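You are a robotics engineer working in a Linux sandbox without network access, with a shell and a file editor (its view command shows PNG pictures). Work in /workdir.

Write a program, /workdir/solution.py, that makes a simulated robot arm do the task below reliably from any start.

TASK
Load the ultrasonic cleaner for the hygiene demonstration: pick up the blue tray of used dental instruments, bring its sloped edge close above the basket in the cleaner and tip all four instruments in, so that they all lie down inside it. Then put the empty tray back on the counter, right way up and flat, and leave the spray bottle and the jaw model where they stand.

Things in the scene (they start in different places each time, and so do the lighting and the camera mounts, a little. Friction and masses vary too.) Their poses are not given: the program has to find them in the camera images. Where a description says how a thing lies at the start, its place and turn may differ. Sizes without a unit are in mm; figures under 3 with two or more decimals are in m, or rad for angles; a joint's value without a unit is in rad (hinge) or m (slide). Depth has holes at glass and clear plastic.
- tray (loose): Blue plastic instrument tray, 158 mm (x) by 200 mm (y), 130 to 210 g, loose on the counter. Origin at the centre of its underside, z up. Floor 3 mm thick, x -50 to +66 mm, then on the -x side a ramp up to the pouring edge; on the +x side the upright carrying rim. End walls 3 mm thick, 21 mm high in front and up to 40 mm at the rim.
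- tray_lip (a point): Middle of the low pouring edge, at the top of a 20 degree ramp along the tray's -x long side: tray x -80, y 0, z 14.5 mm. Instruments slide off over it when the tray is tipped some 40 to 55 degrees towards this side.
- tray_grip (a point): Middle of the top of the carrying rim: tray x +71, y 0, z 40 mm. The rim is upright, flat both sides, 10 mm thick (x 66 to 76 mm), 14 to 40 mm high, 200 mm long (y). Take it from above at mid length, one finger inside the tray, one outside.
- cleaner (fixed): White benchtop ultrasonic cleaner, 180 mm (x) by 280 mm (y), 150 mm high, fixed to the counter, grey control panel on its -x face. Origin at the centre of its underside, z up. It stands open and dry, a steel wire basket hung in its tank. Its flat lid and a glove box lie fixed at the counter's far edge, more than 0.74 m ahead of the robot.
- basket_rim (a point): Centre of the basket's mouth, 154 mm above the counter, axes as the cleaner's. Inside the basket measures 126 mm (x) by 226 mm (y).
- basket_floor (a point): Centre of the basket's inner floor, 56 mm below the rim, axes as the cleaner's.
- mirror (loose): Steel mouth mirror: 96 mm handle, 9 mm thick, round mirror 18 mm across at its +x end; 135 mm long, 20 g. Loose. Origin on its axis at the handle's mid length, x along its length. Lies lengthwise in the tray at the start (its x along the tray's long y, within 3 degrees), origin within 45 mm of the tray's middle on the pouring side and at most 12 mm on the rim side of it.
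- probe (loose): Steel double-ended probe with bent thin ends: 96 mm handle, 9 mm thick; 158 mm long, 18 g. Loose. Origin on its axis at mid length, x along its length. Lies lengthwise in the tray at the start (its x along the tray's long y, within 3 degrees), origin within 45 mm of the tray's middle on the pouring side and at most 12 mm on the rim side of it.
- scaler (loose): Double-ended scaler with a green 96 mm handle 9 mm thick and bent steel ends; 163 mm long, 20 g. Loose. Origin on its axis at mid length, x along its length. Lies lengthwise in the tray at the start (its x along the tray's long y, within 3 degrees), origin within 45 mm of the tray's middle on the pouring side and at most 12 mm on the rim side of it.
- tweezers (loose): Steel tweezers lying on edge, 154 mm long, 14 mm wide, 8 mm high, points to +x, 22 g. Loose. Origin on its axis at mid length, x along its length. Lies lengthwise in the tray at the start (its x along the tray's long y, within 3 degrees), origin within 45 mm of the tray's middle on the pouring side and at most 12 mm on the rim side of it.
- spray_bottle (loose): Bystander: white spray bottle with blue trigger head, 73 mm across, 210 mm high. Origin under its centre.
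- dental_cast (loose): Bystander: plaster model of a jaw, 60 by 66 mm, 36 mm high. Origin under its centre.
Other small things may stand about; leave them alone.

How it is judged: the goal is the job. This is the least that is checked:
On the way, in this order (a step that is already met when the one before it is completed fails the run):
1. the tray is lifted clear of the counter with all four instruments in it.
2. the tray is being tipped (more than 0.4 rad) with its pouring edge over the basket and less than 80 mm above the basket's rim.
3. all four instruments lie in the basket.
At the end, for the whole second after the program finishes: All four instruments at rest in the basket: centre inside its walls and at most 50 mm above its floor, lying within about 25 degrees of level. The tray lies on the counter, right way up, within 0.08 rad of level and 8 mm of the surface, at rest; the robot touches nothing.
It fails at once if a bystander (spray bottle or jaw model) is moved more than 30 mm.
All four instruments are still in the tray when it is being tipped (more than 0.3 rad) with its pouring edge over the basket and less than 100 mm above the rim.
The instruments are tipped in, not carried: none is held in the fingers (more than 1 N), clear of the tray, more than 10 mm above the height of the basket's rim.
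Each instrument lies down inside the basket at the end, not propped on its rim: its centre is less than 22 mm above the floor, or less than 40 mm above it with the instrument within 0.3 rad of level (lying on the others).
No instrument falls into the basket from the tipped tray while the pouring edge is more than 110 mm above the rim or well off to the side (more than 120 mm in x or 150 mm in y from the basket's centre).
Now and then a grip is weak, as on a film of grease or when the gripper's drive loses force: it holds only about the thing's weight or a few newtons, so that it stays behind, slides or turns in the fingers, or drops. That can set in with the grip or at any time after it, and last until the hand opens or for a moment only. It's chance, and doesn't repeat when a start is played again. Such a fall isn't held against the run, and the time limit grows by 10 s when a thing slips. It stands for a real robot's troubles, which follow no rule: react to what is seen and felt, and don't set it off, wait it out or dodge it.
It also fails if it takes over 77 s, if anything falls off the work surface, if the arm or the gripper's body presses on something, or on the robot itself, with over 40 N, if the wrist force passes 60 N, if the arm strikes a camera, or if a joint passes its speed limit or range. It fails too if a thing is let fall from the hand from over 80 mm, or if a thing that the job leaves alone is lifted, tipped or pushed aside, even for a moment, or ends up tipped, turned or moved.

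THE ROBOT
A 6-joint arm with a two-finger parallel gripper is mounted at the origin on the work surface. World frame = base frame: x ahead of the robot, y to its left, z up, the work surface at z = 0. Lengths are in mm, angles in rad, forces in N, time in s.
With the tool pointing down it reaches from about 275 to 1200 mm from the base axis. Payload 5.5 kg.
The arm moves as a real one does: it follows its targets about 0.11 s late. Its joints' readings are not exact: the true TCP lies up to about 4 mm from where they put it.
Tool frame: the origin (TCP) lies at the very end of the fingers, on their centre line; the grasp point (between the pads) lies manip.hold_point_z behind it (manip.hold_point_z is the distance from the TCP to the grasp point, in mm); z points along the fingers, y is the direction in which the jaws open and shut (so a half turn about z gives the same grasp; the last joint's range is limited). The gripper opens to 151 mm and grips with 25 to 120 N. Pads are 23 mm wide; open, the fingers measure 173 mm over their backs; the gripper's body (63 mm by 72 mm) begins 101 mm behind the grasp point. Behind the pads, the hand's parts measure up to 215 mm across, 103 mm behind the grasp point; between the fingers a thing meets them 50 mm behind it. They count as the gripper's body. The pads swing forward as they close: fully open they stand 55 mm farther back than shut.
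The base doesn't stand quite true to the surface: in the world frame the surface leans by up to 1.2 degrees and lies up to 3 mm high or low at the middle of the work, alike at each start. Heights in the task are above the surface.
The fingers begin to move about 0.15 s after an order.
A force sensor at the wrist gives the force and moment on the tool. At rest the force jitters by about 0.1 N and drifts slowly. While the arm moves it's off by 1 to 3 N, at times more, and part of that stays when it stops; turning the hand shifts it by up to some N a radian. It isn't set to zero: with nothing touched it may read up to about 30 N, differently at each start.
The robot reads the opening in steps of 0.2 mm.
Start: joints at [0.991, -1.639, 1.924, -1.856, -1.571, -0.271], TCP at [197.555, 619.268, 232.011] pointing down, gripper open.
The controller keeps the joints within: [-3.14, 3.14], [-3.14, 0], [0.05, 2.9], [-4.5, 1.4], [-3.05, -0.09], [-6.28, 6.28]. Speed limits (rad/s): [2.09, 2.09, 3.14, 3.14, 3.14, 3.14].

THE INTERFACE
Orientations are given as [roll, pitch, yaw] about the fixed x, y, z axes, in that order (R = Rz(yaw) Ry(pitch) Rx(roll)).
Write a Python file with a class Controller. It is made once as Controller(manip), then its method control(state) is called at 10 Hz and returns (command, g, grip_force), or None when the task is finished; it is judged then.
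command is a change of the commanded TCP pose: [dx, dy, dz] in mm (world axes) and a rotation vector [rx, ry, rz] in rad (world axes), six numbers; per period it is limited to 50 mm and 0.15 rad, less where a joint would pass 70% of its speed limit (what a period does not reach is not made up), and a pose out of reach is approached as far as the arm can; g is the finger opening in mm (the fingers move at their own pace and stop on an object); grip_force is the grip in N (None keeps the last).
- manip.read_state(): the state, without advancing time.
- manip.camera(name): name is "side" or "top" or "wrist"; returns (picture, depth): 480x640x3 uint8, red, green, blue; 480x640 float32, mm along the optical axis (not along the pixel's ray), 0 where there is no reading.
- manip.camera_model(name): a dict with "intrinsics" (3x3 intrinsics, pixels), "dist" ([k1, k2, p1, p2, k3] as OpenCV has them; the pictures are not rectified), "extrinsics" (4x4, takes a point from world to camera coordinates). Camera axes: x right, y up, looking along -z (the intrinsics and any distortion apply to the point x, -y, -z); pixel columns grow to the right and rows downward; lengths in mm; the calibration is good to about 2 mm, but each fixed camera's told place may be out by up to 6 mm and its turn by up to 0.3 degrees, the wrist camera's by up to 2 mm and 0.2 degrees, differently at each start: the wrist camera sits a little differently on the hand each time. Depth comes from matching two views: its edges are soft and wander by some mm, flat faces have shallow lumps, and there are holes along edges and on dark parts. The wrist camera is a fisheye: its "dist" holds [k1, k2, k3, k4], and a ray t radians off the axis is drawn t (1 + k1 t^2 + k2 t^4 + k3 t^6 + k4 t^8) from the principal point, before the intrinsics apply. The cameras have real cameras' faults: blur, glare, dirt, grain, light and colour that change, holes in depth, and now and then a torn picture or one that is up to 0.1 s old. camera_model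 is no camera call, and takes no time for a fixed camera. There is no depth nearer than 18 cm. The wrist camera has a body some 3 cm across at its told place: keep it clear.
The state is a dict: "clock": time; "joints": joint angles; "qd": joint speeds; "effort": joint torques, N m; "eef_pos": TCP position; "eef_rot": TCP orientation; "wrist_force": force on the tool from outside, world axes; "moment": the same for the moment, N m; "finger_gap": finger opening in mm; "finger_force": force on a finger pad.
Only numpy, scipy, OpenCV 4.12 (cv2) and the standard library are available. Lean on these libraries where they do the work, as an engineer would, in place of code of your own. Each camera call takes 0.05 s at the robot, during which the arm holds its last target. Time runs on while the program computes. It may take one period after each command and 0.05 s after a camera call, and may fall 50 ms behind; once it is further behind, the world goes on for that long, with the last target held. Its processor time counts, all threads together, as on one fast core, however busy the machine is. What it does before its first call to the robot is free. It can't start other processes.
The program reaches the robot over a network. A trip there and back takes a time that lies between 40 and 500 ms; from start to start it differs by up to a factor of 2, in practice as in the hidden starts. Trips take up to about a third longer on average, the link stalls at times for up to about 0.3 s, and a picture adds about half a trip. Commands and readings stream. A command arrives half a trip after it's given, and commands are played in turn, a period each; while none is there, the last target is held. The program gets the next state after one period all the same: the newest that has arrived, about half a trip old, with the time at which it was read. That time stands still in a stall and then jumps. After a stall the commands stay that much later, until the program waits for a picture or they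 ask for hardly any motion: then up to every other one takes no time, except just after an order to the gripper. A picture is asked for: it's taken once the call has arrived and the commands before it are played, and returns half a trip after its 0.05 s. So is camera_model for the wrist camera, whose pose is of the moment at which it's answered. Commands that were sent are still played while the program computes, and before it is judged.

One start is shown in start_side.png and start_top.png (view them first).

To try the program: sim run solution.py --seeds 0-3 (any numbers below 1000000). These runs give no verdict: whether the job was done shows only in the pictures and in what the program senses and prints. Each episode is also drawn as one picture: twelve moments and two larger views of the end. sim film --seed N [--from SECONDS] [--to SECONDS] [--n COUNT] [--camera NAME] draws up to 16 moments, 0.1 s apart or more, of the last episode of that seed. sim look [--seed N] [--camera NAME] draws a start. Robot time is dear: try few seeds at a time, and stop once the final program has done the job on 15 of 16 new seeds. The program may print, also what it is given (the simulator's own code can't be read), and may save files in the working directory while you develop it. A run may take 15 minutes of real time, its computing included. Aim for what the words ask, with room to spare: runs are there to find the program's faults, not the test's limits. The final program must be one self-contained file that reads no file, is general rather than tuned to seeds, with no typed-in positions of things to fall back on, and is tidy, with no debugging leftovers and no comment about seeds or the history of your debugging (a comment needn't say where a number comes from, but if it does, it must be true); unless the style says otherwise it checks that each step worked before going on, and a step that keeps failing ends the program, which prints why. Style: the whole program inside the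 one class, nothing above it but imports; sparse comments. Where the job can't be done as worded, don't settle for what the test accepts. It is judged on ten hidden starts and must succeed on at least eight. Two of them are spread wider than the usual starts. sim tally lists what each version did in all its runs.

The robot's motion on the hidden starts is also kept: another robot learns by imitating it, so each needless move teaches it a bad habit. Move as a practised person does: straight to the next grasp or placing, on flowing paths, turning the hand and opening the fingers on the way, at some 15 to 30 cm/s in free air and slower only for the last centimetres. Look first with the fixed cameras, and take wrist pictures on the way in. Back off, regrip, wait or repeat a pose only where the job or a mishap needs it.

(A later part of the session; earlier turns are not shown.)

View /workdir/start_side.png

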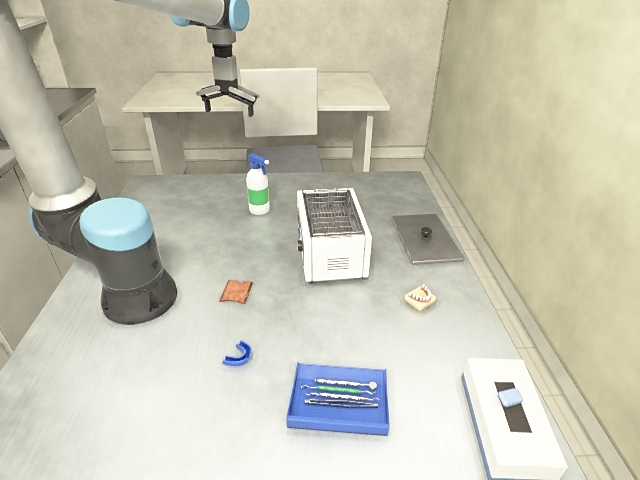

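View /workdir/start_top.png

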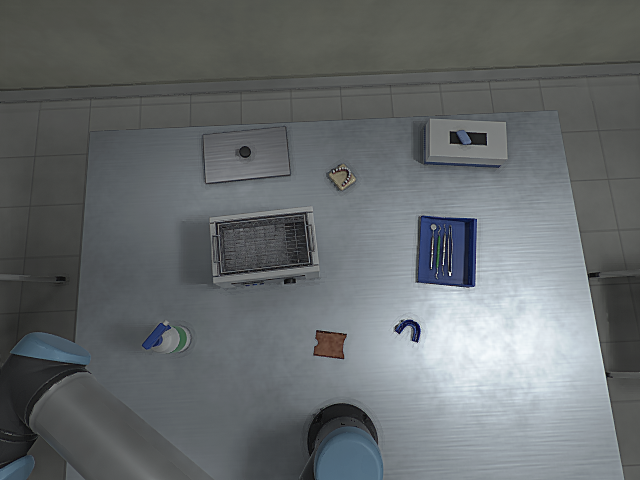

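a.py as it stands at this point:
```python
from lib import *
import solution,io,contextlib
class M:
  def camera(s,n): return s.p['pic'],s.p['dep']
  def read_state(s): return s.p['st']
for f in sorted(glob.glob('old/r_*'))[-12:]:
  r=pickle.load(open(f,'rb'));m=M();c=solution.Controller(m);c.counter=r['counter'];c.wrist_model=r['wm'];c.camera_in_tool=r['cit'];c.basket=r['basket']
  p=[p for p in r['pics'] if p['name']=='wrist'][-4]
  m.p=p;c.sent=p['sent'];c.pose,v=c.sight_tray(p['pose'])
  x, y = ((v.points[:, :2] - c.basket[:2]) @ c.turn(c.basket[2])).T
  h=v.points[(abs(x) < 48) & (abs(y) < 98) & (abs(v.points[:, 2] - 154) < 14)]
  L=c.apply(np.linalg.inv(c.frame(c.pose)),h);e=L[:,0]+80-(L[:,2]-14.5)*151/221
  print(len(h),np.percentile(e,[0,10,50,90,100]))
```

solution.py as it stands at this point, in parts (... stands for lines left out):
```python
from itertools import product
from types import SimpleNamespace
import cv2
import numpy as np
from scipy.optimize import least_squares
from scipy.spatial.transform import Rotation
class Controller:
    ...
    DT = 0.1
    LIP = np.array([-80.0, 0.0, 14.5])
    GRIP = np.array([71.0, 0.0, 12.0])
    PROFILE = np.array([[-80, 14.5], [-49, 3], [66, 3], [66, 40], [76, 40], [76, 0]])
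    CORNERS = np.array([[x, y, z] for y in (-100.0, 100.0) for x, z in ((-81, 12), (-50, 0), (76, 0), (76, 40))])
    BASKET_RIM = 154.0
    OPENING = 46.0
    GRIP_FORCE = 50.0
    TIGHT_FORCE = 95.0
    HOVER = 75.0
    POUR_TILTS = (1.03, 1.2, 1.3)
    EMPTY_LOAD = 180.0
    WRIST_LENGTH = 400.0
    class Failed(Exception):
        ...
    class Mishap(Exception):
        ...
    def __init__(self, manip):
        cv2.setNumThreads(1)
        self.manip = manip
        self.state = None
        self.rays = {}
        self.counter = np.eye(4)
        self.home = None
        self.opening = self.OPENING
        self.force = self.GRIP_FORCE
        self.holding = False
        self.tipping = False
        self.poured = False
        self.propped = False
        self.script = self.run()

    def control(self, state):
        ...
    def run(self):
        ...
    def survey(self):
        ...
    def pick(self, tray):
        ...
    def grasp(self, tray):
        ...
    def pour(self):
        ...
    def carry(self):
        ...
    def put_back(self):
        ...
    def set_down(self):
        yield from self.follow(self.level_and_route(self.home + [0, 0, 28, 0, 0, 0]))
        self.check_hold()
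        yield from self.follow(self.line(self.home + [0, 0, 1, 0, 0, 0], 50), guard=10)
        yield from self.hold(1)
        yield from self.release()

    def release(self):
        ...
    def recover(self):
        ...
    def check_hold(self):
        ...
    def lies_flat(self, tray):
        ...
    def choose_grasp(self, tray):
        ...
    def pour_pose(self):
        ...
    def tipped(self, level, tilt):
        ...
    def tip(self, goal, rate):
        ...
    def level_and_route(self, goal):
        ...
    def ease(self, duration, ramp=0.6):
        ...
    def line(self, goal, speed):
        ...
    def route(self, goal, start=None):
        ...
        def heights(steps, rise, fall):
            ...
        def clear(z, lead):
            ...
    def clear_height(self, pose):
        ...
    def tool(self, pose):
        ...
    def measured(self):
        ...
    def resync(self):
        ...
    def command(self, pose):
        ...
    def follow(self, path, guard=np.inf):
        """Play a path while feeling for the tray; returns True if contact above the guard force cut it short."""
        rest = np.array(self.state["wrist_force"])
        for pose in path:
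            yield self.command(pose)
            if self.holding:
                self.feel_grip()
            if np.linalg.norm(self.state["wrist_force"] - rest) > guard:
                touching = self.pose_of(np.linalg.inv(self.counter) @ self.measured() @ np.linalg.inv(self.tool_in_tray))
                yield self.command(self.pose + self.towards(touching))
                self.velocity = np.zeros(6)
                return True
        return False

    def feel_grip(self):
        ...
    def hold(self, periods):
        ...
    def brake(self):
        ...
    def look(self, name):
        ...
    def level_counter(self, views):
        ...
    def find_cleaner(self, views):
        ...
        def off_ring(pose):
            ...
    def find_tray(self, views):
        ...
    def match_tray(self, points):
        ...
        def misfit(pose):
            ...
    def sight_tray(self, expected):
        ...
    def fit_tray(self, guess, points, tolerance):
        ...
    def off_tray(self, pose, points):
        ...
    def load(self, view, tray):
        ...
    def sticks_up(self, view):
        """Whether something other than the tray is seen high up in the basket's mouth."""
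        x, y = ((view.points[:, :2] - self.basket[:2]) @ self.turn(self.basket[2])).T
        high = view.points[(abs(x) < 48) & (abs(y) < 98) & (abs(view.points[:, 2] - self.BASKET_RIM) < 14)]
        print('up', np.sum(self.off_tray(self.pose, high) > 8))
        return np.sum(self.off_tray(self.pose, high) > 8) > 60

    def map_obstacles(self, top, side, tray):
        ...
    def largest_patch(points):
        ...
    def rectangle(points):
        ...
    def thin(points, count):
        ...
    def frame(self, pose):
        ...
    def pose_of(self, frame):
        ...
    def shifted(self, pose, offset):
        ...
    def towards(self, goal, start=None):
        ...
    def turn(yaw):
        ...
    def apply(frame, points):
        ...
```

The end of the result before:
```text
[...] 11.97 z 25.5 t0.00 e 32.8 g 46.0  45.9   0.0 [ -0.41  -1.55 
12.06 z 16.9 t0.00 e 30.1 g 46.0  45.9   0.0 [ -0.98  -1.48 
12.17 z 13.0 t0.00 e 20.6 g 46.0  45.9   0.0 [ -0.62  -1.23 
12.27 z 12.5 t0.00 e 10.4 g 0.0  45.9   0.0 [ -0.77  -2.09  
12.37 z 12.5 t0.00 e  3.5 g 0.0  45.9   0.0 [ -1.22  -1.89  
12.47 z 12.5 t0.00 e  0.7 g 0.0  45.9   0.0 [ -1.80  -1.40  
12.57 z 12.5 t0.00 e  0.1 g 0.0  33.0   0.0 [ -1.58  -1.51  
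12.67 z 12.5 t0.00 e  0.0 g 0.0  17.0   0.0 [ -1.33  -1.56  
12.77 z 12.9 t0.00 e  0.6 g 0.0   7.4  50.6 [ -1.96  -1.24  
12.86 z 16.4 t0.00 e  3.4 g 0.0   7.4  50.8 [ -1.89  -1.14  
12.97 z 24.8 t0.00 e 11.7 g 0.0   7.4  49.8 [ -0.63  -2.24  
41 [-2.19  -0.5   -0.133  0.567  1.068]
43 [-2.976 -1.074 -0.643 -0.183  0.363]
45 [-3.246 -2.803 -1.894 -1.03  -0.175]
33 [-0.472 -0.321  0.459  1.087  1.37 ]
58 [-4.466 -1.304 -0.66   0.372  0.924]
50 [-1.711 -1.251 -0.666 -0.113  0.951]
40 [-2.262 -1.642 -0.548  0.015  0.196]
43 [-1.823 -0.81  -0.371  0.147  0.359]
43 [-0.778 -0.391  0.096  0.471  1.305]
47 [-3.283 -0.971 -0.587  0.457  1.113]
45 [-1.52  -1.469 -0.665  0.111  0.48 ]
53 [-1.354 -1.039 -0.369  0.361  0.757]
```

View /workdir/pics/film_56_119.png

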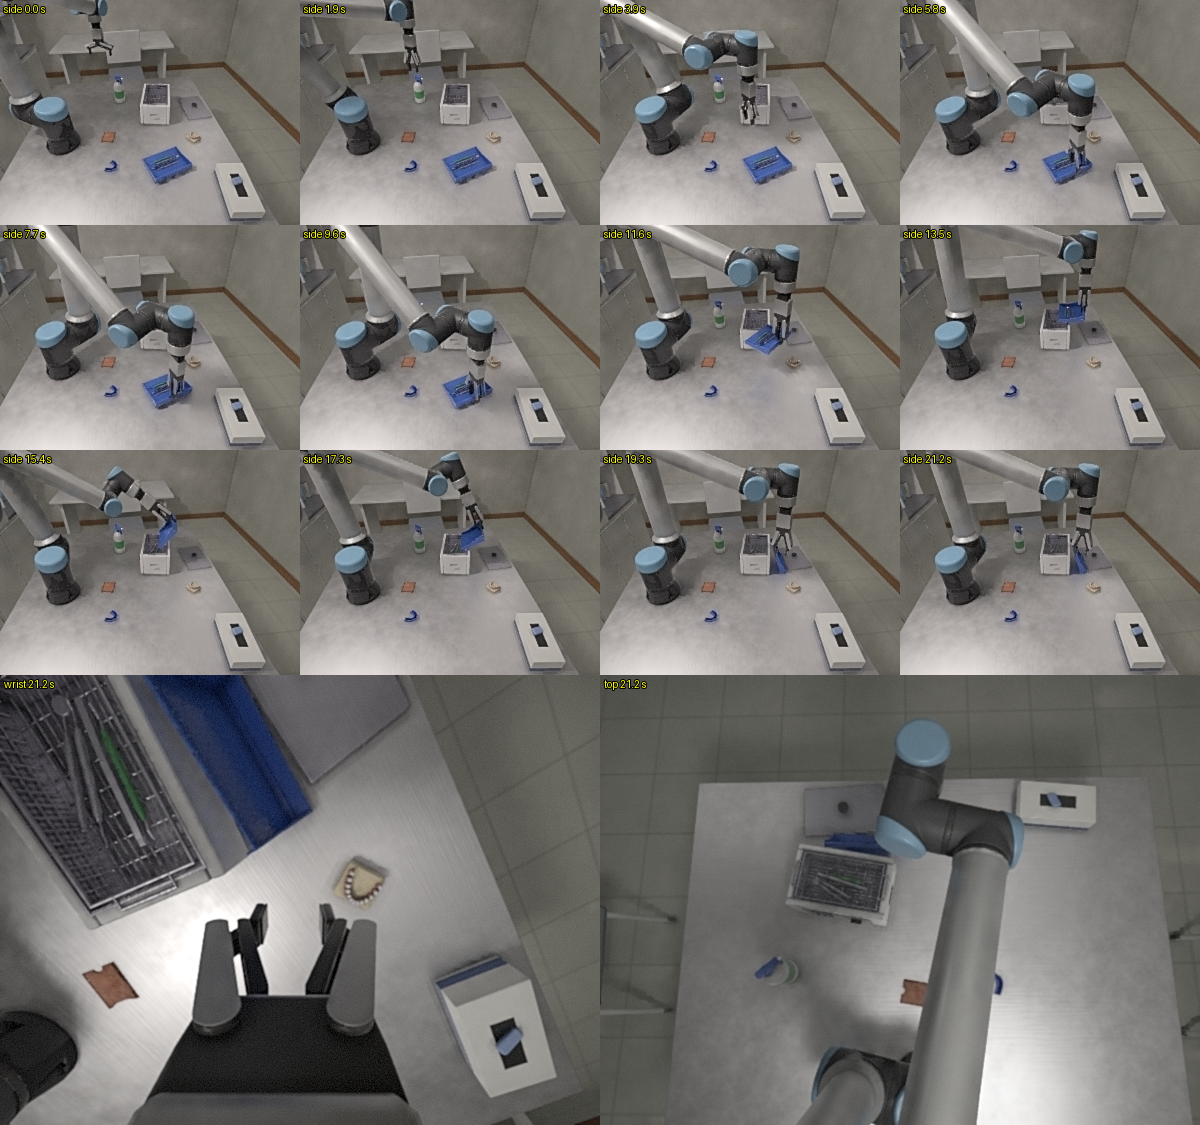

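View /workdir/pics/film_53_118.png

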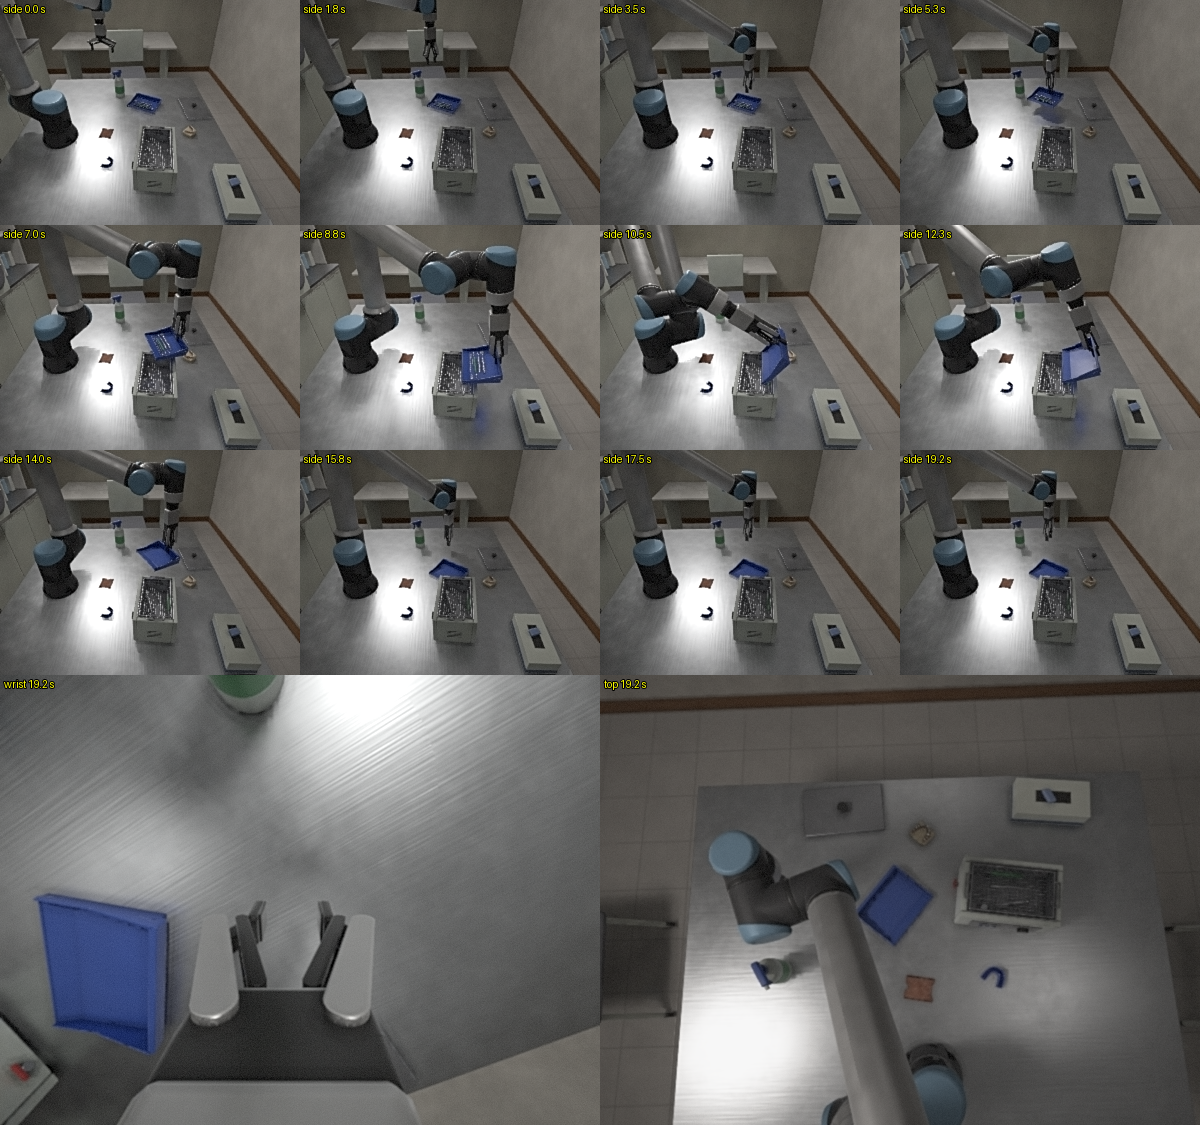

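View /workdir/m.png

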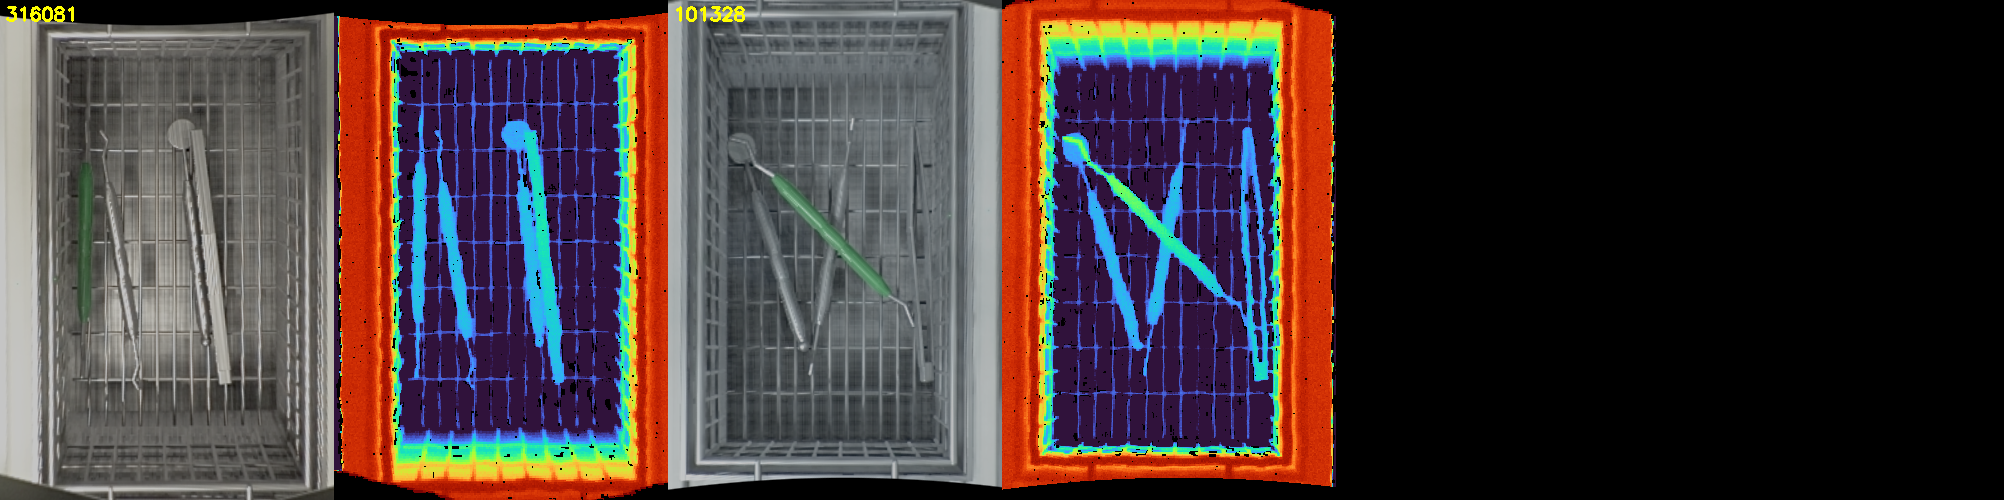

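```bash
cd /workdir; python3 - <<'E'
s=open('solution.py').read()
def rep(a,b):
    global s
    assert a in s,a
    s=s.replace(a,b)
rep("""        print('up', np.sum(self.off_tray(self.pose, high) > 8))
        return np.sum(self.off_tray(self.pose, high) > 8) > 60
""","""        x, _, z = (self.apply(np.linalg.inv(self.frame(self.pose)), high) - self.LIP).T
        camera = (self.tool_in_tray @ self.camera_in_tool)[:3, 3] - self.LIP
        return np.sum(x < z * camera[0] / camera[2] - 8) > 25
""")
rep("Whether something other than the tray is seen high up in the basket's mouth.","Whether something is seen high up in the basket's mouth, past the tray's lip.")
rep("gap < 1.5","gap < 1")
rep("[0, 0, 28, 0, 0, 0]","[0, 0, 32, 0, 0, 0]")
rep("0, 0, 0], 50), guard=10)","0, 0, 0], 55), guard=10)")
rep("""                touching = self.pose_of(np.linalg.inv(self.counter) @ self.measured() @ np.linalg.inv(self.tool_in_tray))
                yield self.command(self.pose + self.towards(touching))
""","""                touching = np.linalg.inv(self.counter) @ self.measured() @ np.linalg.inv(self.tool_in_tray)
                yield self.command(self.pose + self.towards(self.pose_of(touching)))
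""")
rep("""        self.state = None
        self.rays = {}
        self.counter = np.eye(4)
        self.home = None
""","""        self.state = None
        self.rays = {}
        self.wrist_model = self.camera_in_tool = None
        self.counter = np.eye(4)
        self.basket = self.obstacles = None
        self.home = self.full_load = None
        self.pose = self.sent = self.velocity = None
        self.tool_in_tray = self.held_gap = None
""")
open('solution.py','w').write(s)
E
cat solution.py; sed -i 's/^  x, y = .*//; s/^  h=.*//; s/^  L=c.apply.*//; s/^  print(len(h).*/  c.tool_in_tray=np.linalg.inv(c.counter@c.frame(c.pose))@c.sent;print(c.sticks_up(v))/' a.py; python3 a.py | xargs
```

```text
from itertools import product
from types import SimpleNamespace

import cv2
import numpy as np
from scipy.optimize import least_squares
from scipy.spatial.transform import Rotation


class Controller:
    """Tips a tray of dental instruments into the cleaner's basket and puts the tray back.

    Planning is done in the counter's frame. A pose is [x, y, z, yaw, pitch, roll] of the tray,
    held or about to be, with x, y, z the point GRIP in its rim; negative pitch lowers the lip.
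    """

    DT = 0.1
    LIP = np.array([-80.0, 0.0, 14.5])
    GRIP = np.array([71.0, 0.0, 12.0])
    PROFILE = np.array([[-80, 14.5], [-49, 3], [66, 3], [66, 40], [76, 40], [76, 0]])
    CORNERS = np.array([[x, y, z] for y in (-100.0, 100.0) for x, z in ((-81, 12), (-50, 0), (76, 0), (76, 40))])
    BASKET_RIM = 154.0
    OPENING = 46.0
    GRIP_FORCE = 50.0
    TIGHT_FORCE = 95.0
    HOVER = 75.0
    POUR_TILTS = (1.03, 1.2, 1.3)
    EMPTY_LOAD = 180.0
    WRIST_LENGTH = 400.0

    class Failed(Exception):
        """The job cannot go on."""

    class Mishap(Exception):
        """The tray has to be found and taken again."""

    def __init__(self, manip):
        cv2.setNumThreads(1)
        self.manip = manip
        self.state = None
        self.rays = {}
        self.wrist_model = self.camera_in_tool = None
        self.counter = np.eye(4)
        self.basket = self.obstacles = None
        self.home = self.full_load = None
        self.pose = self.sent = self.velocity = None
        self.tool_in_tray = self.held_gap = None
        self.opening = self.OPENING
        self.force = self.GRIP_FORCE
        self.holding = False
        self.tipping = False
        self.poured = False
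        self.propped = False
        self.script = self.run()

    def control(self, state):
        self.state = state
        try:
            return next(self.script, None)
        except self.Failed as why:
            print(f"Stopped: {why}")
            return None

    # ---- the job ----

    def run(self):
        tray = self.survey()
        for _ in range(5):
            try:
                yield from self.pick(tray)
                if not self.poured:
                    yield from self.pour()
                yield from self.put_back()
                break
            except self.Mishap as what:
                print(f"{self.state['clock']:.1f} s: {what}")
                tray = yield from self.recover()
                if self.poured and self.lies_flat(tray):
                    break
        else:
            raise self.Failed("the tray could not be handled in five tries")
        if self.propped:
            raise self.Failed("the tray is back, but an instrument stands up in the basket")
        print("Done: the tray is empty and lies flat on the counter.")

    def survey(self):
        self.sent = self.measured()
        self.wrist_model = self.manip.camera_model("wrist")
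        self.camera_in_tool = np.linalg.inv(self.wrist_model["extrinsics"] @ self.sent)
        for _ in range(3):
            views = [self.look("top"), self.look("side")]
            self.level_counter(views)
            self.basket = self.find_cleaner(views)
            tray = self.find_tray(views)
            if self.basket is not None and tray is not None:
                tray[2], tray[4:] = self.GRIP[2], 0
                self.map_obstacles(*views, tray)
                return tray
        raise self.Failed("the cleaner or the tray is not to be seen")

    def pick(self, tray):
        self.choose_grasp(tray)
        yield from self.follow(self.route(self.shifted(tray, [0, 0, self.HOVER])))
        yield from self.hold(1)
        tray, view = self.sight_tray(tray)
        if tray is None:
            raise self.Mishap("the tray is not where it was seen")
        load = self.load(view, tray)
        if self.home is None:
            self.home, self.full_load = tray, load
        elif self.tipping:
            self.poured = load < self.EMPTY_LOAD
        elif load < 0.8 * self.full_load:
            raise self.Failed("instruments have fallen out of the tray")
        yield from self.grasp(tray)

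    def grasp(self, tray):
        path = self.line(tray, 130)
        if self.lies_flat(tray):  # line up before the fingers reach the rim
            early = self.ease(0.6 * len(path) * self.DT)
            early = np.pad(early, (0, len(path) - len(early)), "edge")
            path[:, :2] = self.pose[:2] + np.outer(early, tray[:2] - self.pose[:2])
        if (yield from self.follow(path[:-1], guard=12)):
            raise self.Mishap("a finger met something on the way down")
        self.opening = 0.0
        yield from self.follow(path[-1:])
        for _ in range(15):
            yield from self.hold(1)
            if self.state["finger_force"] > 0.9 * self.GRIP_FORCE and 5 < self.state["finger_gap"] < 12:
                self.holding, self.held_gap = True, self.state["finger_gap"]
                return
        raise self.Mishap("no firm grip on the rim")

    def pour(self):
        level = yield from self.carry()
        self.check_hold()
        self.tipping = True
        for tilt in self.POUR_TILTS:
            yield from self.follow(self.tip(self.tipped(level, tilt), 0.5))
            yield from self.hold(2)
            view = self.check_hold()
            if self.load(view, self.pose) < self.EMPTY_LOAD:
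                self.poured, self.propped = True, self.sticks_up(view)
                return
        raise self.Failed("an instrument will not slide off the tray")

    def carry(self):
        """Bring the tray over the basket; if it slips in the first half of the way, set it down and grip anew."""
        for _ in range(3):
            level = self.pour_pose()
            path = self.route(level)
            for step, pose in enumerate(path):
                yield from self.follow([pose])
                if self.force == self.TIGHT_FORCE and step < len(path) / 2:
                    break
            else:
                return level
            yield from self.brake()
            yield from self.set_down()
            self.choose_grasp(self.home)
            yield from self.grasp(self.home)
        raise self.Failed("the tray keeps slipping")

    def put_back(self):
        yield from self.set_down()
        yield from self.follow(self.line(self.pose + [0, 0, self.HOVER, 0, 0, 0], 200))
        yield from self.hold(1)
        tray, _ = self.sight_tray(self.home)
        if tray is None or not self.lies_flat(tray):
            raise self.Mishap("the tray does not lie flat")

    def set_down(self):
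        yield from self.follow(self.level_and_route(self.home + [0, 0, 32, 0, 0, 0]))
        self.check_hold()
        yield from self.follow(self.line(self.home + [0, 0, 1, 0, 0, 0], 55), guard=10)
        yield from self.hold(1)
        yield from self.release()

    def release(self):
        self.holding, self.opening, self.force = False, self.OPENING, self.GRIP_FORCE
        for _ in range(15):
            yield from self.hold(1)
            if self.state["finger_gap"] > 18:
                return
        raise self.Failed("the fingers do not open")

    def recover(self):
        yield from self.brake()
        yield from self.release()
        if self.pose[2] < self.HOVER:
            yield from self.follow(self.line(np.r_[self.pose[:2], self.GRIP[2] + self.HOVER, self.pose[3:]], 200))
        for _ in range(3):
            yield from self.hold(3)
            tray = self.find_tray([self.look(name) for name in ("wrist", "top", "side")])
            if tray is not None:
                return tray
        raise self.Failed("the tray is not to be found right way up")

    def check_hold(self):
        """Measure how the tray sits in the fingers and plan with that from now on."""
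        tray, view = self.sight_tray(self.pose)
        self.feel_grip()
        if tray is None and self.force == self.TIGHT_FORCE:
            tray = self.find_tray([view])
            if tray is None:
                raise self.Failed("the tray has slipped and cannot be made out in the fingers")
        if tray is not None:
            self.tool_in_tray = np.linalg.inv(self.counter @ self.frame(tray)) @ self.sent
            self.pose = self.pose + self.towards(tray)
        return view

    def lies_flat(self, tray):
        return np.hypot(*tray[4:]) < 0.05 and abs(tray[2] - self.home[2]) < 7

    # ---- planning ----

    def choose_grasp(self, tray):
        """The grasp nearest the middle of the rim, and to the hand's present turn, that has room."""
        if np.hypot(*tray[4:]) > 0.9 or tray[4] > 0.3:
            raise self.Failed("the tray stands too steeply to be taken by its rim")
        hand = np.linalg.inv(self.counter) @ self.sent
        nearer = np.sign(hand[:3, 1] @ self.frame(tray)[:3, 0]) or 1.0
        for along, side in product((0, 30, -30, 60, -60), (nearer, -nearer)):
            grasp = np.eye(4)
            grasp[:3] = np.c_[[[0, side, 0], [side, 0, 0], [0, 0, -1]], self.GRIP + [0, along, 0]]
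            x, y, z = self.apply(np.linalg.inv(self.frame(tray) @ grasp), self.obstacles).T
            fingers = (abs(x) < 18) & (abs(y) < 38) & (z < 0)
            body = (abs(x) < 38) & (abs(y) < 58) & (z < -50)
            camera = (abs(x - self.camera_in_tool[0, 3]) < 30) & (abs(y) < 35) & (z < -190)
            if np.sum(fingers | body | camera) < 4:
                self.tool_in_tray = grasp
                self.pose = self.pose_of(hand @ np.linalg.inv(grasp))
                return
        raise self.Failed("there is no room for the hand at the tray's rim")

    def pour_pose(self):
        """Level tray, lip over the basket, from the side that has room and needs less turning."""
        options = []
        for yaw in (self.basket[2], self.basket[2] + np.pi):
            centre = np.r_[self.basket[:2], self.home[2] - self.GRIP[2] + self.BASKET_RIM, yaw, 0, 0]
            pose = self.shifted(centre, self.GRIP - self.LIP + [22, 0, 45])
            tool = self.tool(self.tipped(pose, self.POUR_TILTS[0]))
            cramped = np.hypot(*(tool[:2, 3] - self.WRIST_LENGTH * tool[:2, 2])) < 280
            blocked = self.clear_height(pose) > pose[2] + 20
            options.append(((blocked, cramped, abs(self.towards(pose)[3])), pose))
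        return min(options, key=lambda option: option[0])[1]

    def tipped(self, level, tilt):
        lip = self.shifted(level, self.LIP - self.GRIP) + [0, 0, -23, 0, -tilt, 0]
        return self.shifted(lip, self.GRIP - self.LIP)

    def tip(self, goal, rate):
        """Path that turns the tray about its lip."""
        start = self.shifted(self.pose, self.LIP - self.GRIP)
        span = self.shifted(self.pose + self.towards(goal), self.LIP - self.GRIP) - start
        lips = start + np.outer(self.ease(abs(span[4]) / rate + 0.5, 0.5), span)
        return np.array([self.shifted(lip, self.GRIP - self.LIP) for lip in lips])

    def level_and_route(self, goal):
        """Tip back over the basket and set off while the last of the tilt is coming out."""
        if self.pose[4] > -0.3:
            return self.route(goal)
        lip = self.shifted(self.pose, self.LIP - self.GRIP) * [1, 1, 1, 1, 0, 0]
        lip[2] = max(lip[2], self.BASKET_RIM + 45)
        back = self.tip(self.shifted(lip, self.GRIP - self.LIP), 0.85)
        away = self.route(goal, back[-1])
        overlap = min(6, len(back) - 1, len(away))
        path = np.vstack([back, np.tile(back[-1], (len(away) - overlap, 1))])
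        path[-len(away):] += away - back[-1]
        return path

    def ease(self, duration, ramp=0.6):
        """Progress from 0 to 1, one value a period, with smooth ramps at both ends."""
        steps = max(2, round(duration / self.DT))
        t = (np.arange(steps) + 0.5) * self.DT
        speed = np.sin(np.pi / 2 * np.minimum(np.minimum(t, t[::-1]) / min(ramp, steps * self.DT / 2), 1)) ** 2
        return np.cumsum(speed) / speed.sum()

    def line(self, goal, speed):
        span = self.towards(goal)
        duration = max(np.linalg.norm(span[:3]) / speed, np.linalg.norm(span[3:]) / 0.6)
        return self.pose + np.outer(self.ease(duration + 0.4, 0.4), span)

    def route(self, goal, start=None):
        """One arc to the goal: the rise and the descent overlap the traverse as far as obstacles allow."""
        start = self.pose if start is None else start
        span = self.towards(goal, start)
        goal = start + span
        progress = self.ease(max(np.hypot(*span[:2]) / 255, abs(span[3]) / 1.15, np.hypot(*span[4:]) / 0.7) + 0.6)
        path = start + np.outer(progress, span)
        radius = np.hypot(*path[:, :2].T)
        bow = 4 * progress * (1 - progress)
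        too_near = min(400, radius[0], radius[-1]) - radius
        path[:, :2] *= (1 + bow * (too_near / (bow + 0.05)).max(initial=0) / radius)[:, None]

        sweep = np.hypot(*span[:2]) + 180 * abs(span[3])
        under_way = np.minimum(progress, 1 - progress) * sweep > 4
        need = np.array([self.clear_height(pose) for pose in path[under_way]])
        top = max(start[2], goal[2], *need)
        rise, fall = (round(((top - z) / 195 + 0.5) / self.DT) if top > z else 0 for z in (start[2], goal[2]))

        def heights(steps, rise, fall):
            up, down = self.ease(rise * self.DT, 0.5), self.ease(fall * self.DT, 0.5)
            return (start[2] + (top - start[2]) * np.r_[up, np.ones(steps - len(up))]
                    - (top - goal[2]) * np.r_[np.zeros(steps - len(down)), down])

        def clear(z, lead):
            return np.all(z[lead:lead + len(path)][under_way] >= need - 1)

        for steps in range(max(len(path), rise + fall), len(path) + rise + fall + 3):
            z = heights(steps, rise, fall)
            lead = next((k for k in range(steps - len(path) + 1) if clear(z, k)), None)
            if lead is not None:
                break
        while rise + fall < steps and clear(heights(steps, rise, fall + 1), lead) and fall:
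            fall += 1
        while rise + fall < steps and clear(heights(steps, rise + 1, fall), lead):
            rise += 1
        path = np.vstack([np.tile(start, (lead, 1)), path, np.tile(goal, (steps - lead - len(path), 1))])
        path[:, 2] = heights(steps, rise, fall)
        return path

    def clear_height(self, pose):
        """Lowest z of the pose at which the fingers, or the tray they hold, pass over the things below."""
        local = (self.obstacles[:, :2] - pose[:2]) @ self.turn(pose[3])
        if not self.holding:
            return 35 + self.obstacles[np.hypot(*local.T) < 75, 2].max(initial=40)
        under = (local[:, 0] > -170) & (local[:, 0] < 30) & (abs(local[:, 1]) < 120)
        hanging = pose[2] - self.apply(self.frame(pose), self.CORNERS)[:, 2].min()
        return hanging + 26 + self.obstacles[under, 2].max(initial=0)

    # ---- motion ----

    def tool(self, pose):
        return self.counter @ self.frame(pose) @ self.tool_in_tray

    def measured(self):
        tool = np.eye(4)
        tool[:3] = np.c_[Rotation.from_euler("xyz", self.state["eef_rot"]).as_matrix(), self.state["eef_pos"]]
        return tool

    def resync(self):
        """Take over the measured pose if the arm has come to rest short of the commanded one."""
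        self.state = self.manip.read_state()
        tool = self.measured()
        if np.abs(self.state["qd"]).max() < 0.01 and np.linalg.norm(tool[:3, 3] - self.sent[:3, 3]) > 3:
            self.sent = tool

    def command(self, pose):
        tool = self.tool(pose)
        step = np.r_[tool[:3, 3] - self.sent[:3, 3],
                     Rotation.from_matrix(tool[:3, :3] @ self.sent[:3, :3].T).as_rotvec()]
        self.velocity = pose - self.pose
        self.pose, self.sent = pose, tool
        return step, self.opening, self.force

    def follow(self, path, guard=np.inf):
        """Play a path while feeling for the tray; returns True if contact above the guard force cut it short."""
        rest = np.array(self.state["wrist_force"])
        for pose in path:
            yield self.command(pose)
            if self.holding:
                self.feel_grip()
            if np.linalg.norm(self.state["wrist_force"] - rest) > guard:
                touching = np.linalg.inv(self.counter) @ self.measured() @ np.linalg.inv(self.tool_in_tray)
                yield self.command(self.pose + self.towards(self.pose_of(touching)))
                self.velocity = np.zeros(6)
                return True
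        return False

    def feel_grip(self):
        """A rim that moves between the pads changes the gap and the pad force: squeeze harder at once."""
        gap, force = self.state["finger_gap"], self.state["finger_force"]
        if gap < 1:
            raise self.Mishap("the tray has slipped out of the fingers")
        if self.force != self.TIGHT_FORCE and (abs(gap - self.held_gap) > 0.4 or not -5 < force - self.force < 2.6):
            print(f"{self.state['clock']:.1f} s: the tray is slipping")
            self.force = self.TIGHT_FORCE

    def hold(self, periods):
        yield from self.follow([self.pose] * periods)

    def brake(self):
        for share in (0.65, 0.5, 0.3):
            yield self.command(self.pose + share * self.velocity)

    # ---- perception ----

    def look(self, name):
        """A half-size view: points in the counter's frame, and how much bluer than the scene each is."""
        picture, depth = self.manip.camera(name)
        if name == "wrist":
            self.resync()
            model, camera = self.wrist_model, self.sent @ self.camera_in_tool
        else:
            model = self.manip.camera_model(name)
            camera = np.linalg.inv(model["extrinsics"])
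        if name not in self.rays:
            pixels = np.dstack(np.meshgrid(np.arange(0.0, 640, 2), np.arange(0.0, 480, 2))).reshape(-1, 1, 2)
            undistort = cv2.fisheye.undistortPoints if name == "wrist" else cv2.undistortPoints
            flat = undistort(pixels, np.array(model["intrinsics"], float), np.array(model["dist"], float))[:, 0]
            self.rays[name] = np.c_[flat * [1, -1], -np.ones(len(flat))]
        depth = depth[::2, ::2].ravel()
        colour = cv2.GaussianBlur(picture.astype(np.float32), (0, 0), 1.0)[::2, ::2].reshape(-1, 3)
        blue = np.log((colour[:, 2] + 8) / (colour[:, 0] + 8))
        points = self.apply(np.linalg.inv(self.counter) @ camera, self.rays[name] * depth[:, None])
        x, y, z = points.T
        keep = (depth > 0) & (x > 100) & (x < 950) & (abs(y) < 750) & (x * x + y * y > 220 ** 2) & (z > -30)
        neutral = np.percentile(blue[::7] if name == "wrist" or not keep.any() else blue[keep], 35)
        blue = np.where(colour[:, 0] < 205, blue - neutral, 0)  # overexposed glare has no true colour
        return SimpleNamespace(points=points[keep], blue=blue[keep])

    def level_counter(self, views):
        """Fit the counter's plane and move the counter's frame, and the views, onto it."""
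        points = np.vstack([view.points for view in views])
        points = points[points[:, 2] < 30][::8]
        design = np.c_[points[:, :2], np.ones(len(points))]
        keep = np.ones(len(points), bool)
        for _ in range(5):
            plane = np.linalg.lstsq(design[keep], points[keep, 2], rcond=None)[0]
            error = abs(points[:, 2] - design @ plane)
            keep = error <= 3 * np.median(error)
        frame = np.eye(4)
        frame[:3] = np.c_[Rotation.from_rotvec([plane[1], -plane[0], 0]).as_matrix(), [0, 0, plane[2]]]
        self.counter = self.counter @ frame
        for view in views:
            view.points = self.apply(np.linalg.inv(frame), view.points)

    def find_cleaner(self, views):
        """[x, y, yaw] of the rectangular ring that is the cleaner's top, or None."""
        points = np.vstack([view.points for view in views])
        points = self.largest_patch(points[abs(points[:, 2] - 151) < 8])
        if len(points) < 200:
            return None

        def off_ring(pose):
            local = abs((points[:, :2] - pose[:2]) @ self.turn(pose[2]))
            return np.maximum(local[:, 0] - 77, local[:, 1] - 127)

        guess, size = self.rectangle(points)
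        fit = least_squares(off_ring, guess, loss="soft_l1", f_scale=10, x_scale=[1, 1, 0.01], xtol=1e-4)
        return fit.x if np.mean(abs(fit.fun) < 16) > 0.8 and size[0] > 155 and size[1] > 250 else None

    def find_tray(self, views):
        """Pose of the tray, open side up, from the first view, all together or another; None if none fits."""
        for chosen in (views[:1], views, *([view] for view in views[1:])):
            for blue in (0.16, 0.4):
                points = np.vstack([v.points[(v.blue > blue) & (v.points[:, 2] < 300)] for v in chosen])
                tray = self.match_tray(self.largest_patch(points))
                if tray is not None:
                    return tray
        return None

    def match_tray(self, points):
        if len(points) < 200:
            return None
        centre = points.mean(0)
        normal = np.linalg.eigh(np.cov(points.T))[1][:, 0]
        lean = Rotation.align_vectors([normal * np.sign(normal[2])], [[0, 0, 1]])[0].as_matrix()
        (x, y, yaw), size = self.rectangle((points - centre) @ lean)
        if size[0] < 140 or size[1] < 185:
            return None
        points = self.thin(points, 400)
        guesses = []
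        for turn in yaw + np.arange(24) * np.pi / 12:
            frame = np.eye(4)
            frame[:3] = np.c_[lean @ Rotation.from_euler("z", turn).as_matrix(), centre + lean @ [x, y, -10]]
            guesses.append(self.pose_of(frame))

        def misfit(pose):
            return np.minimum(self.off_tray(pose, points), 12).mean()

        best = np.argsort([misfit(pose) for pose in guesses])[:2]
        fits = [self.fit_tray(guesses[i], points, 4) for i in {*best, *((best + 12) % 24)}]
        tray = min(fits, key=misfit)
        x, _, z = self.apply(np.linalg.inv(self.frame(tray)), points).T
        on_rim = np.mean((abs(x - 71) < 12) & (z > 22))
        return tray if misfit(tray) < 5 and on_rim > 0.03 else None

    def sight_tray(self, expected):
        """Refine the tray's pose in a wrist picture; the pose is None if three pictures do not show it."""
        for _ in range(3):
            view = self.look("wrist")
            x, y, z = self.apply(np.linalg.inv(self.frame(expected)), view.points).T
            near = (abs(x) < 110) & (abs(y) < 130) & (abs(z - 10) < 55)
            blue = view.blue > 0.16
            raised = (view.points[:, 2] > 15) & (z > 0) & (z < 45) & (abs(x) < 90) & (abs(y) < 110)
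            points = self.thin(view.points[near & (blue | raised)], 900)
            if len(points) < 300:
                continue
            tray = self.fit_tray(self.fit_tray(expected, points[::2], 5), points, 1)
            if np.mean(self.off_tray(tray, points) < 2.5) > 0.55:
                return tray, view
        return None, view

    def fit_tray(self, guess, points, tolerance):
        scale = np.array([1, 1, 1, 0.01, 0.01, 0.01])
        fit = least_squares(lambda step: self.off_tray(guess + (step - 10) * scale, points), np.full(6, 10.0),
                            loss="cauchy", f_scale=tolerance, diff_step=1e-3, ftol=1e-3, max_nfev=25)
        return guess + (fit.x - 10) * scale

    def off_tray(self, pose, points):
        """Distance of each point from the tray's floor, ramp, rim or end walls."""
        frame = self.frame(pose)
        x, y, z = ((points - frame[:3, 3]) @ frame[:3, :3]).T
        px, pz = x - self.PROFILE[:-1, :1], z - self.PROFILE[:-1, 1:]
        dx, dz = np.diff(self.PROFILE, axis=0).T[..., None]
        along = np.clip((px * dx + pz * dz) / (dx * dx + dz * dz), 0, 1)
        to_body = ((px - along * dx) ** 2 + (pz - along * dz) ** 2).min(0) + np.maximum(abs(y) - 100, 0) ** 2
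        wall_top = np.interp(x, [-20, 66], [21, 40])
        to_wall = (abs(y) - 98.5) ** 2 + (x - np.clip(x, -80, 76)) ** 2 + (z - np.clip(z, 0, wall_top)) ** 2
        return np.sqrt(np.minimum(to_body, to_wall))

    def load(self, view, tray):
        """Area, in square mm, of what is seen lying in the tray."""
        local = self.apply(np.linalg.inv(self.frame(tray)), view.points)
        x, y, z = local.T
        above = z - np.interp(x, *self.PROFILE[:3].T)
        inside = (x > -78) & (x < 40) & (abs(y) < 90)
        lying = inside & (above > 2.5) & (above < 20) & (view.blue < max(0.5 * np.median(view.blue[inside]), 0.1))
        return 4 * len(np.unique((local[lying, :2] // 2), axis=0))

    def sticks_up(self, view):
        """Whether something is seen high up in the basket's mouth, past the tray's lip."""
        x, y = ((view.points[:, :2] - self.basket[:2]) @ self.turn(self.basket[2])).T
        high = view.points[(abs(x) < 48) & (abs(y) < 98) & (abs(view.points[:, 2] - self.BASKET_RIM) < 14)]
        x, _, z = (self.apply(np.linalg.inv(self.frame(self.pose)), high) - self.LIP).T
        camera = (self.tool_in_tray @ self.camera_in_tool)[:3, 3] - self.LIP
        return np.sum(x < z * camera[0] / camera[2] - 8) > 25

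    def map_obstacles(self, top, side, tray):
        points = np.vstack([top.points[top.points[:, 2] > 12], side.points[side.points[:, 2] > 175]])
        points = points[points[:, 2] < 230]
        x, y, z = self.apply(np.linalg.inv(self.frame(tray)), points).T
        self.obstacles = points[(abs(x) > 95) | (abs(y) > 115) | (z > 55)]

    @staticmethod
    def largest_patch(points):
        """The points that form the largest connected patch seen from above."""
        if not len(points):
            return points
        index = ((points[:, :2] - points[:, :2].min(0)) / 9).astype(int)
        grid = np.zeros(index.max(0) + 1, np.uint8)
        grid[tuple(index.T)] = 1
        _, labels, stats, _ = cv2.connectedComponentsWithStats(grid)
        return points[labels[tuple(index.T)] == 1 + stats[1:, cv2.CC_STAT_AREA].argmax()]

    @staticmethod
    def rectangle(points):
        """Centre and heading of the short side of the enclosing rectangle, and its two side lengths."""
        centre, size, angle = cv2.minAreaRect(points[:, :2].astype(np.float32))
        return np.r_[centre, np.radians(angle + (90 if size[0] > size[1] else 0))], sorted(size)

    @staticmethod
    def thin(points, count):
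        return points[np.random.default_rng(0).permutation(len(points))[:count]]

    # ---- geometry ----

    def frame(self, pose):
        frame = np.eye(4)
        frame[:3, :3] = Rotation.from_euler("ZYX", pose[3:]).as_matrix()
        frame[:3, 3] = pose[:3] - frame[:3, :3] @ self.GRIP
        return frame

    def pose_of(self, frame):
        return np.r_[self.apply(frame, self.GRIP), Rotation.from_matrix(frame[:3, :3]).as_euler("ZYX")]

    def shifted(self, pose, offset):
        """The pose moved along its own axes."""
        return np.r_[pose[:3] + self.frame(pose)[:3, :3] @ offset, pose[3:]]

    def towards(self, goal, start=None):
        span = goal - (self.pose if start is None else start)
        span[3:] = (span[3:] + np.pi) % (2 * np.pi) - np.pi
        return span

    @staticmethod
    def turn(yaw):
        return np.array([[np.cos(yaw), -np.sin(yaw)], [np.sin(yaw), np.cos(yaw)]])

    @staticmethod
    def apply(frame, points):
        return points @ frame[:3, :3].T + frame[:3, 3]
False False False False False False False False False False False False
```

```bash
cd /workdir; python3 - <<'E'
s=open('solution.py').read()
def rep(a,b):
    global s
    assert a in s,a
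    s=s.replace(a,b)
rep("        radius = np.hypot(*path[:, :2].T)\n","        # Bow outwards where a straight line would pass close to the base.\n        radius = np.hypot(*path[:, :2].T)\n")
rep("        for steps in range(max(len(path)","        # Take the shortest timing that is clear, then spread the descent and the rise over it.\n        for steps in range(max(len(path)")
rep("        scale = np.array([1, 1, 1,","        # The unknowns start at 10, not 0, because the solver's step sizes are relative to them.\n        scale = np.array([1, 1, 1,")
open('solution.py','w').write(s)
E
md5sum solution.py; sim run solution.py --seeds 2000-2007 | sed 's/.*of its limit)//' | grep -v printed
```

```text
19302b3d88b63456b40a0486234362cc  solution.py
seed 2000: ran (18.19 s)
: {'wrist_N': 11.3, 'joint_speed': 0.33}
    Done: the tray is empty and lies flat on the counter.
seed 2001: ran (18.62 s, 0.06 s of it while the program computed)
: {'wrist_N': 9.95, 'joint_speed': 0.37}
    Done: the tray is empty and lies flat on the counter.
seed 2002: ran (17.92 s)
: {'wrist_N': 12.62, 'joint_speed': 0.28}
    Done: the tray is empty and lies flat on the counter.
seed 2003: ran (18.21 s, 0.06 s of it while the program computed)
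: {'wrist_N': 10.52, 'joint_speed': 0.33}
    Done: the tray is empty and lies flat on the counter.
seed 2004: ran (19.31 s)
: {'wrist_N': 10.6, 'joint_speed': 0.34}
    Done: the tray is empty and lies flat on the counter.
seed 2005: ran (18.87 s, 0.05 s of it while the program computed)
: {'wrist_N': 12.19, 'joint_speed': 0.5}
    Done: the tray is empty and lies flat on the counter.
seed 2006: ran (20.12 s, 0.05 s of it while the program computed)
: {'wrist_N': 12.2, 'joint_speed': 0.4}
    Done: the tray is empty and lies flat on the counter.
seed 2007: ran (17.84 s)
: {'wrist_N': 9.2, 'joint_speed': 0.39}
    Done: the tray is empty and lies flat on the counter.
seed 2000 drawn, picture: /workdir/pics/film_64_2000.png
seed 2001 drawn, picture: /workdir/pics/film_64_2001.png
seed 2002 drawn, picture: /workdir/pics/film_64_2002.png
seed 2003 drawn, picture: /workdir/pics/film_64_2003.png
seed 2004 drawn, picture: /workdir/pics/film_64_2004.png
seed 2005 drawn, picture: /workdir/pics/film_64_2005.png
seed 2006 drawn, picture: /workdir/pics/film_64_2006.png
seed 2007 drawn, picture: /workdir/pics/film_64_2007.png
8 run
```

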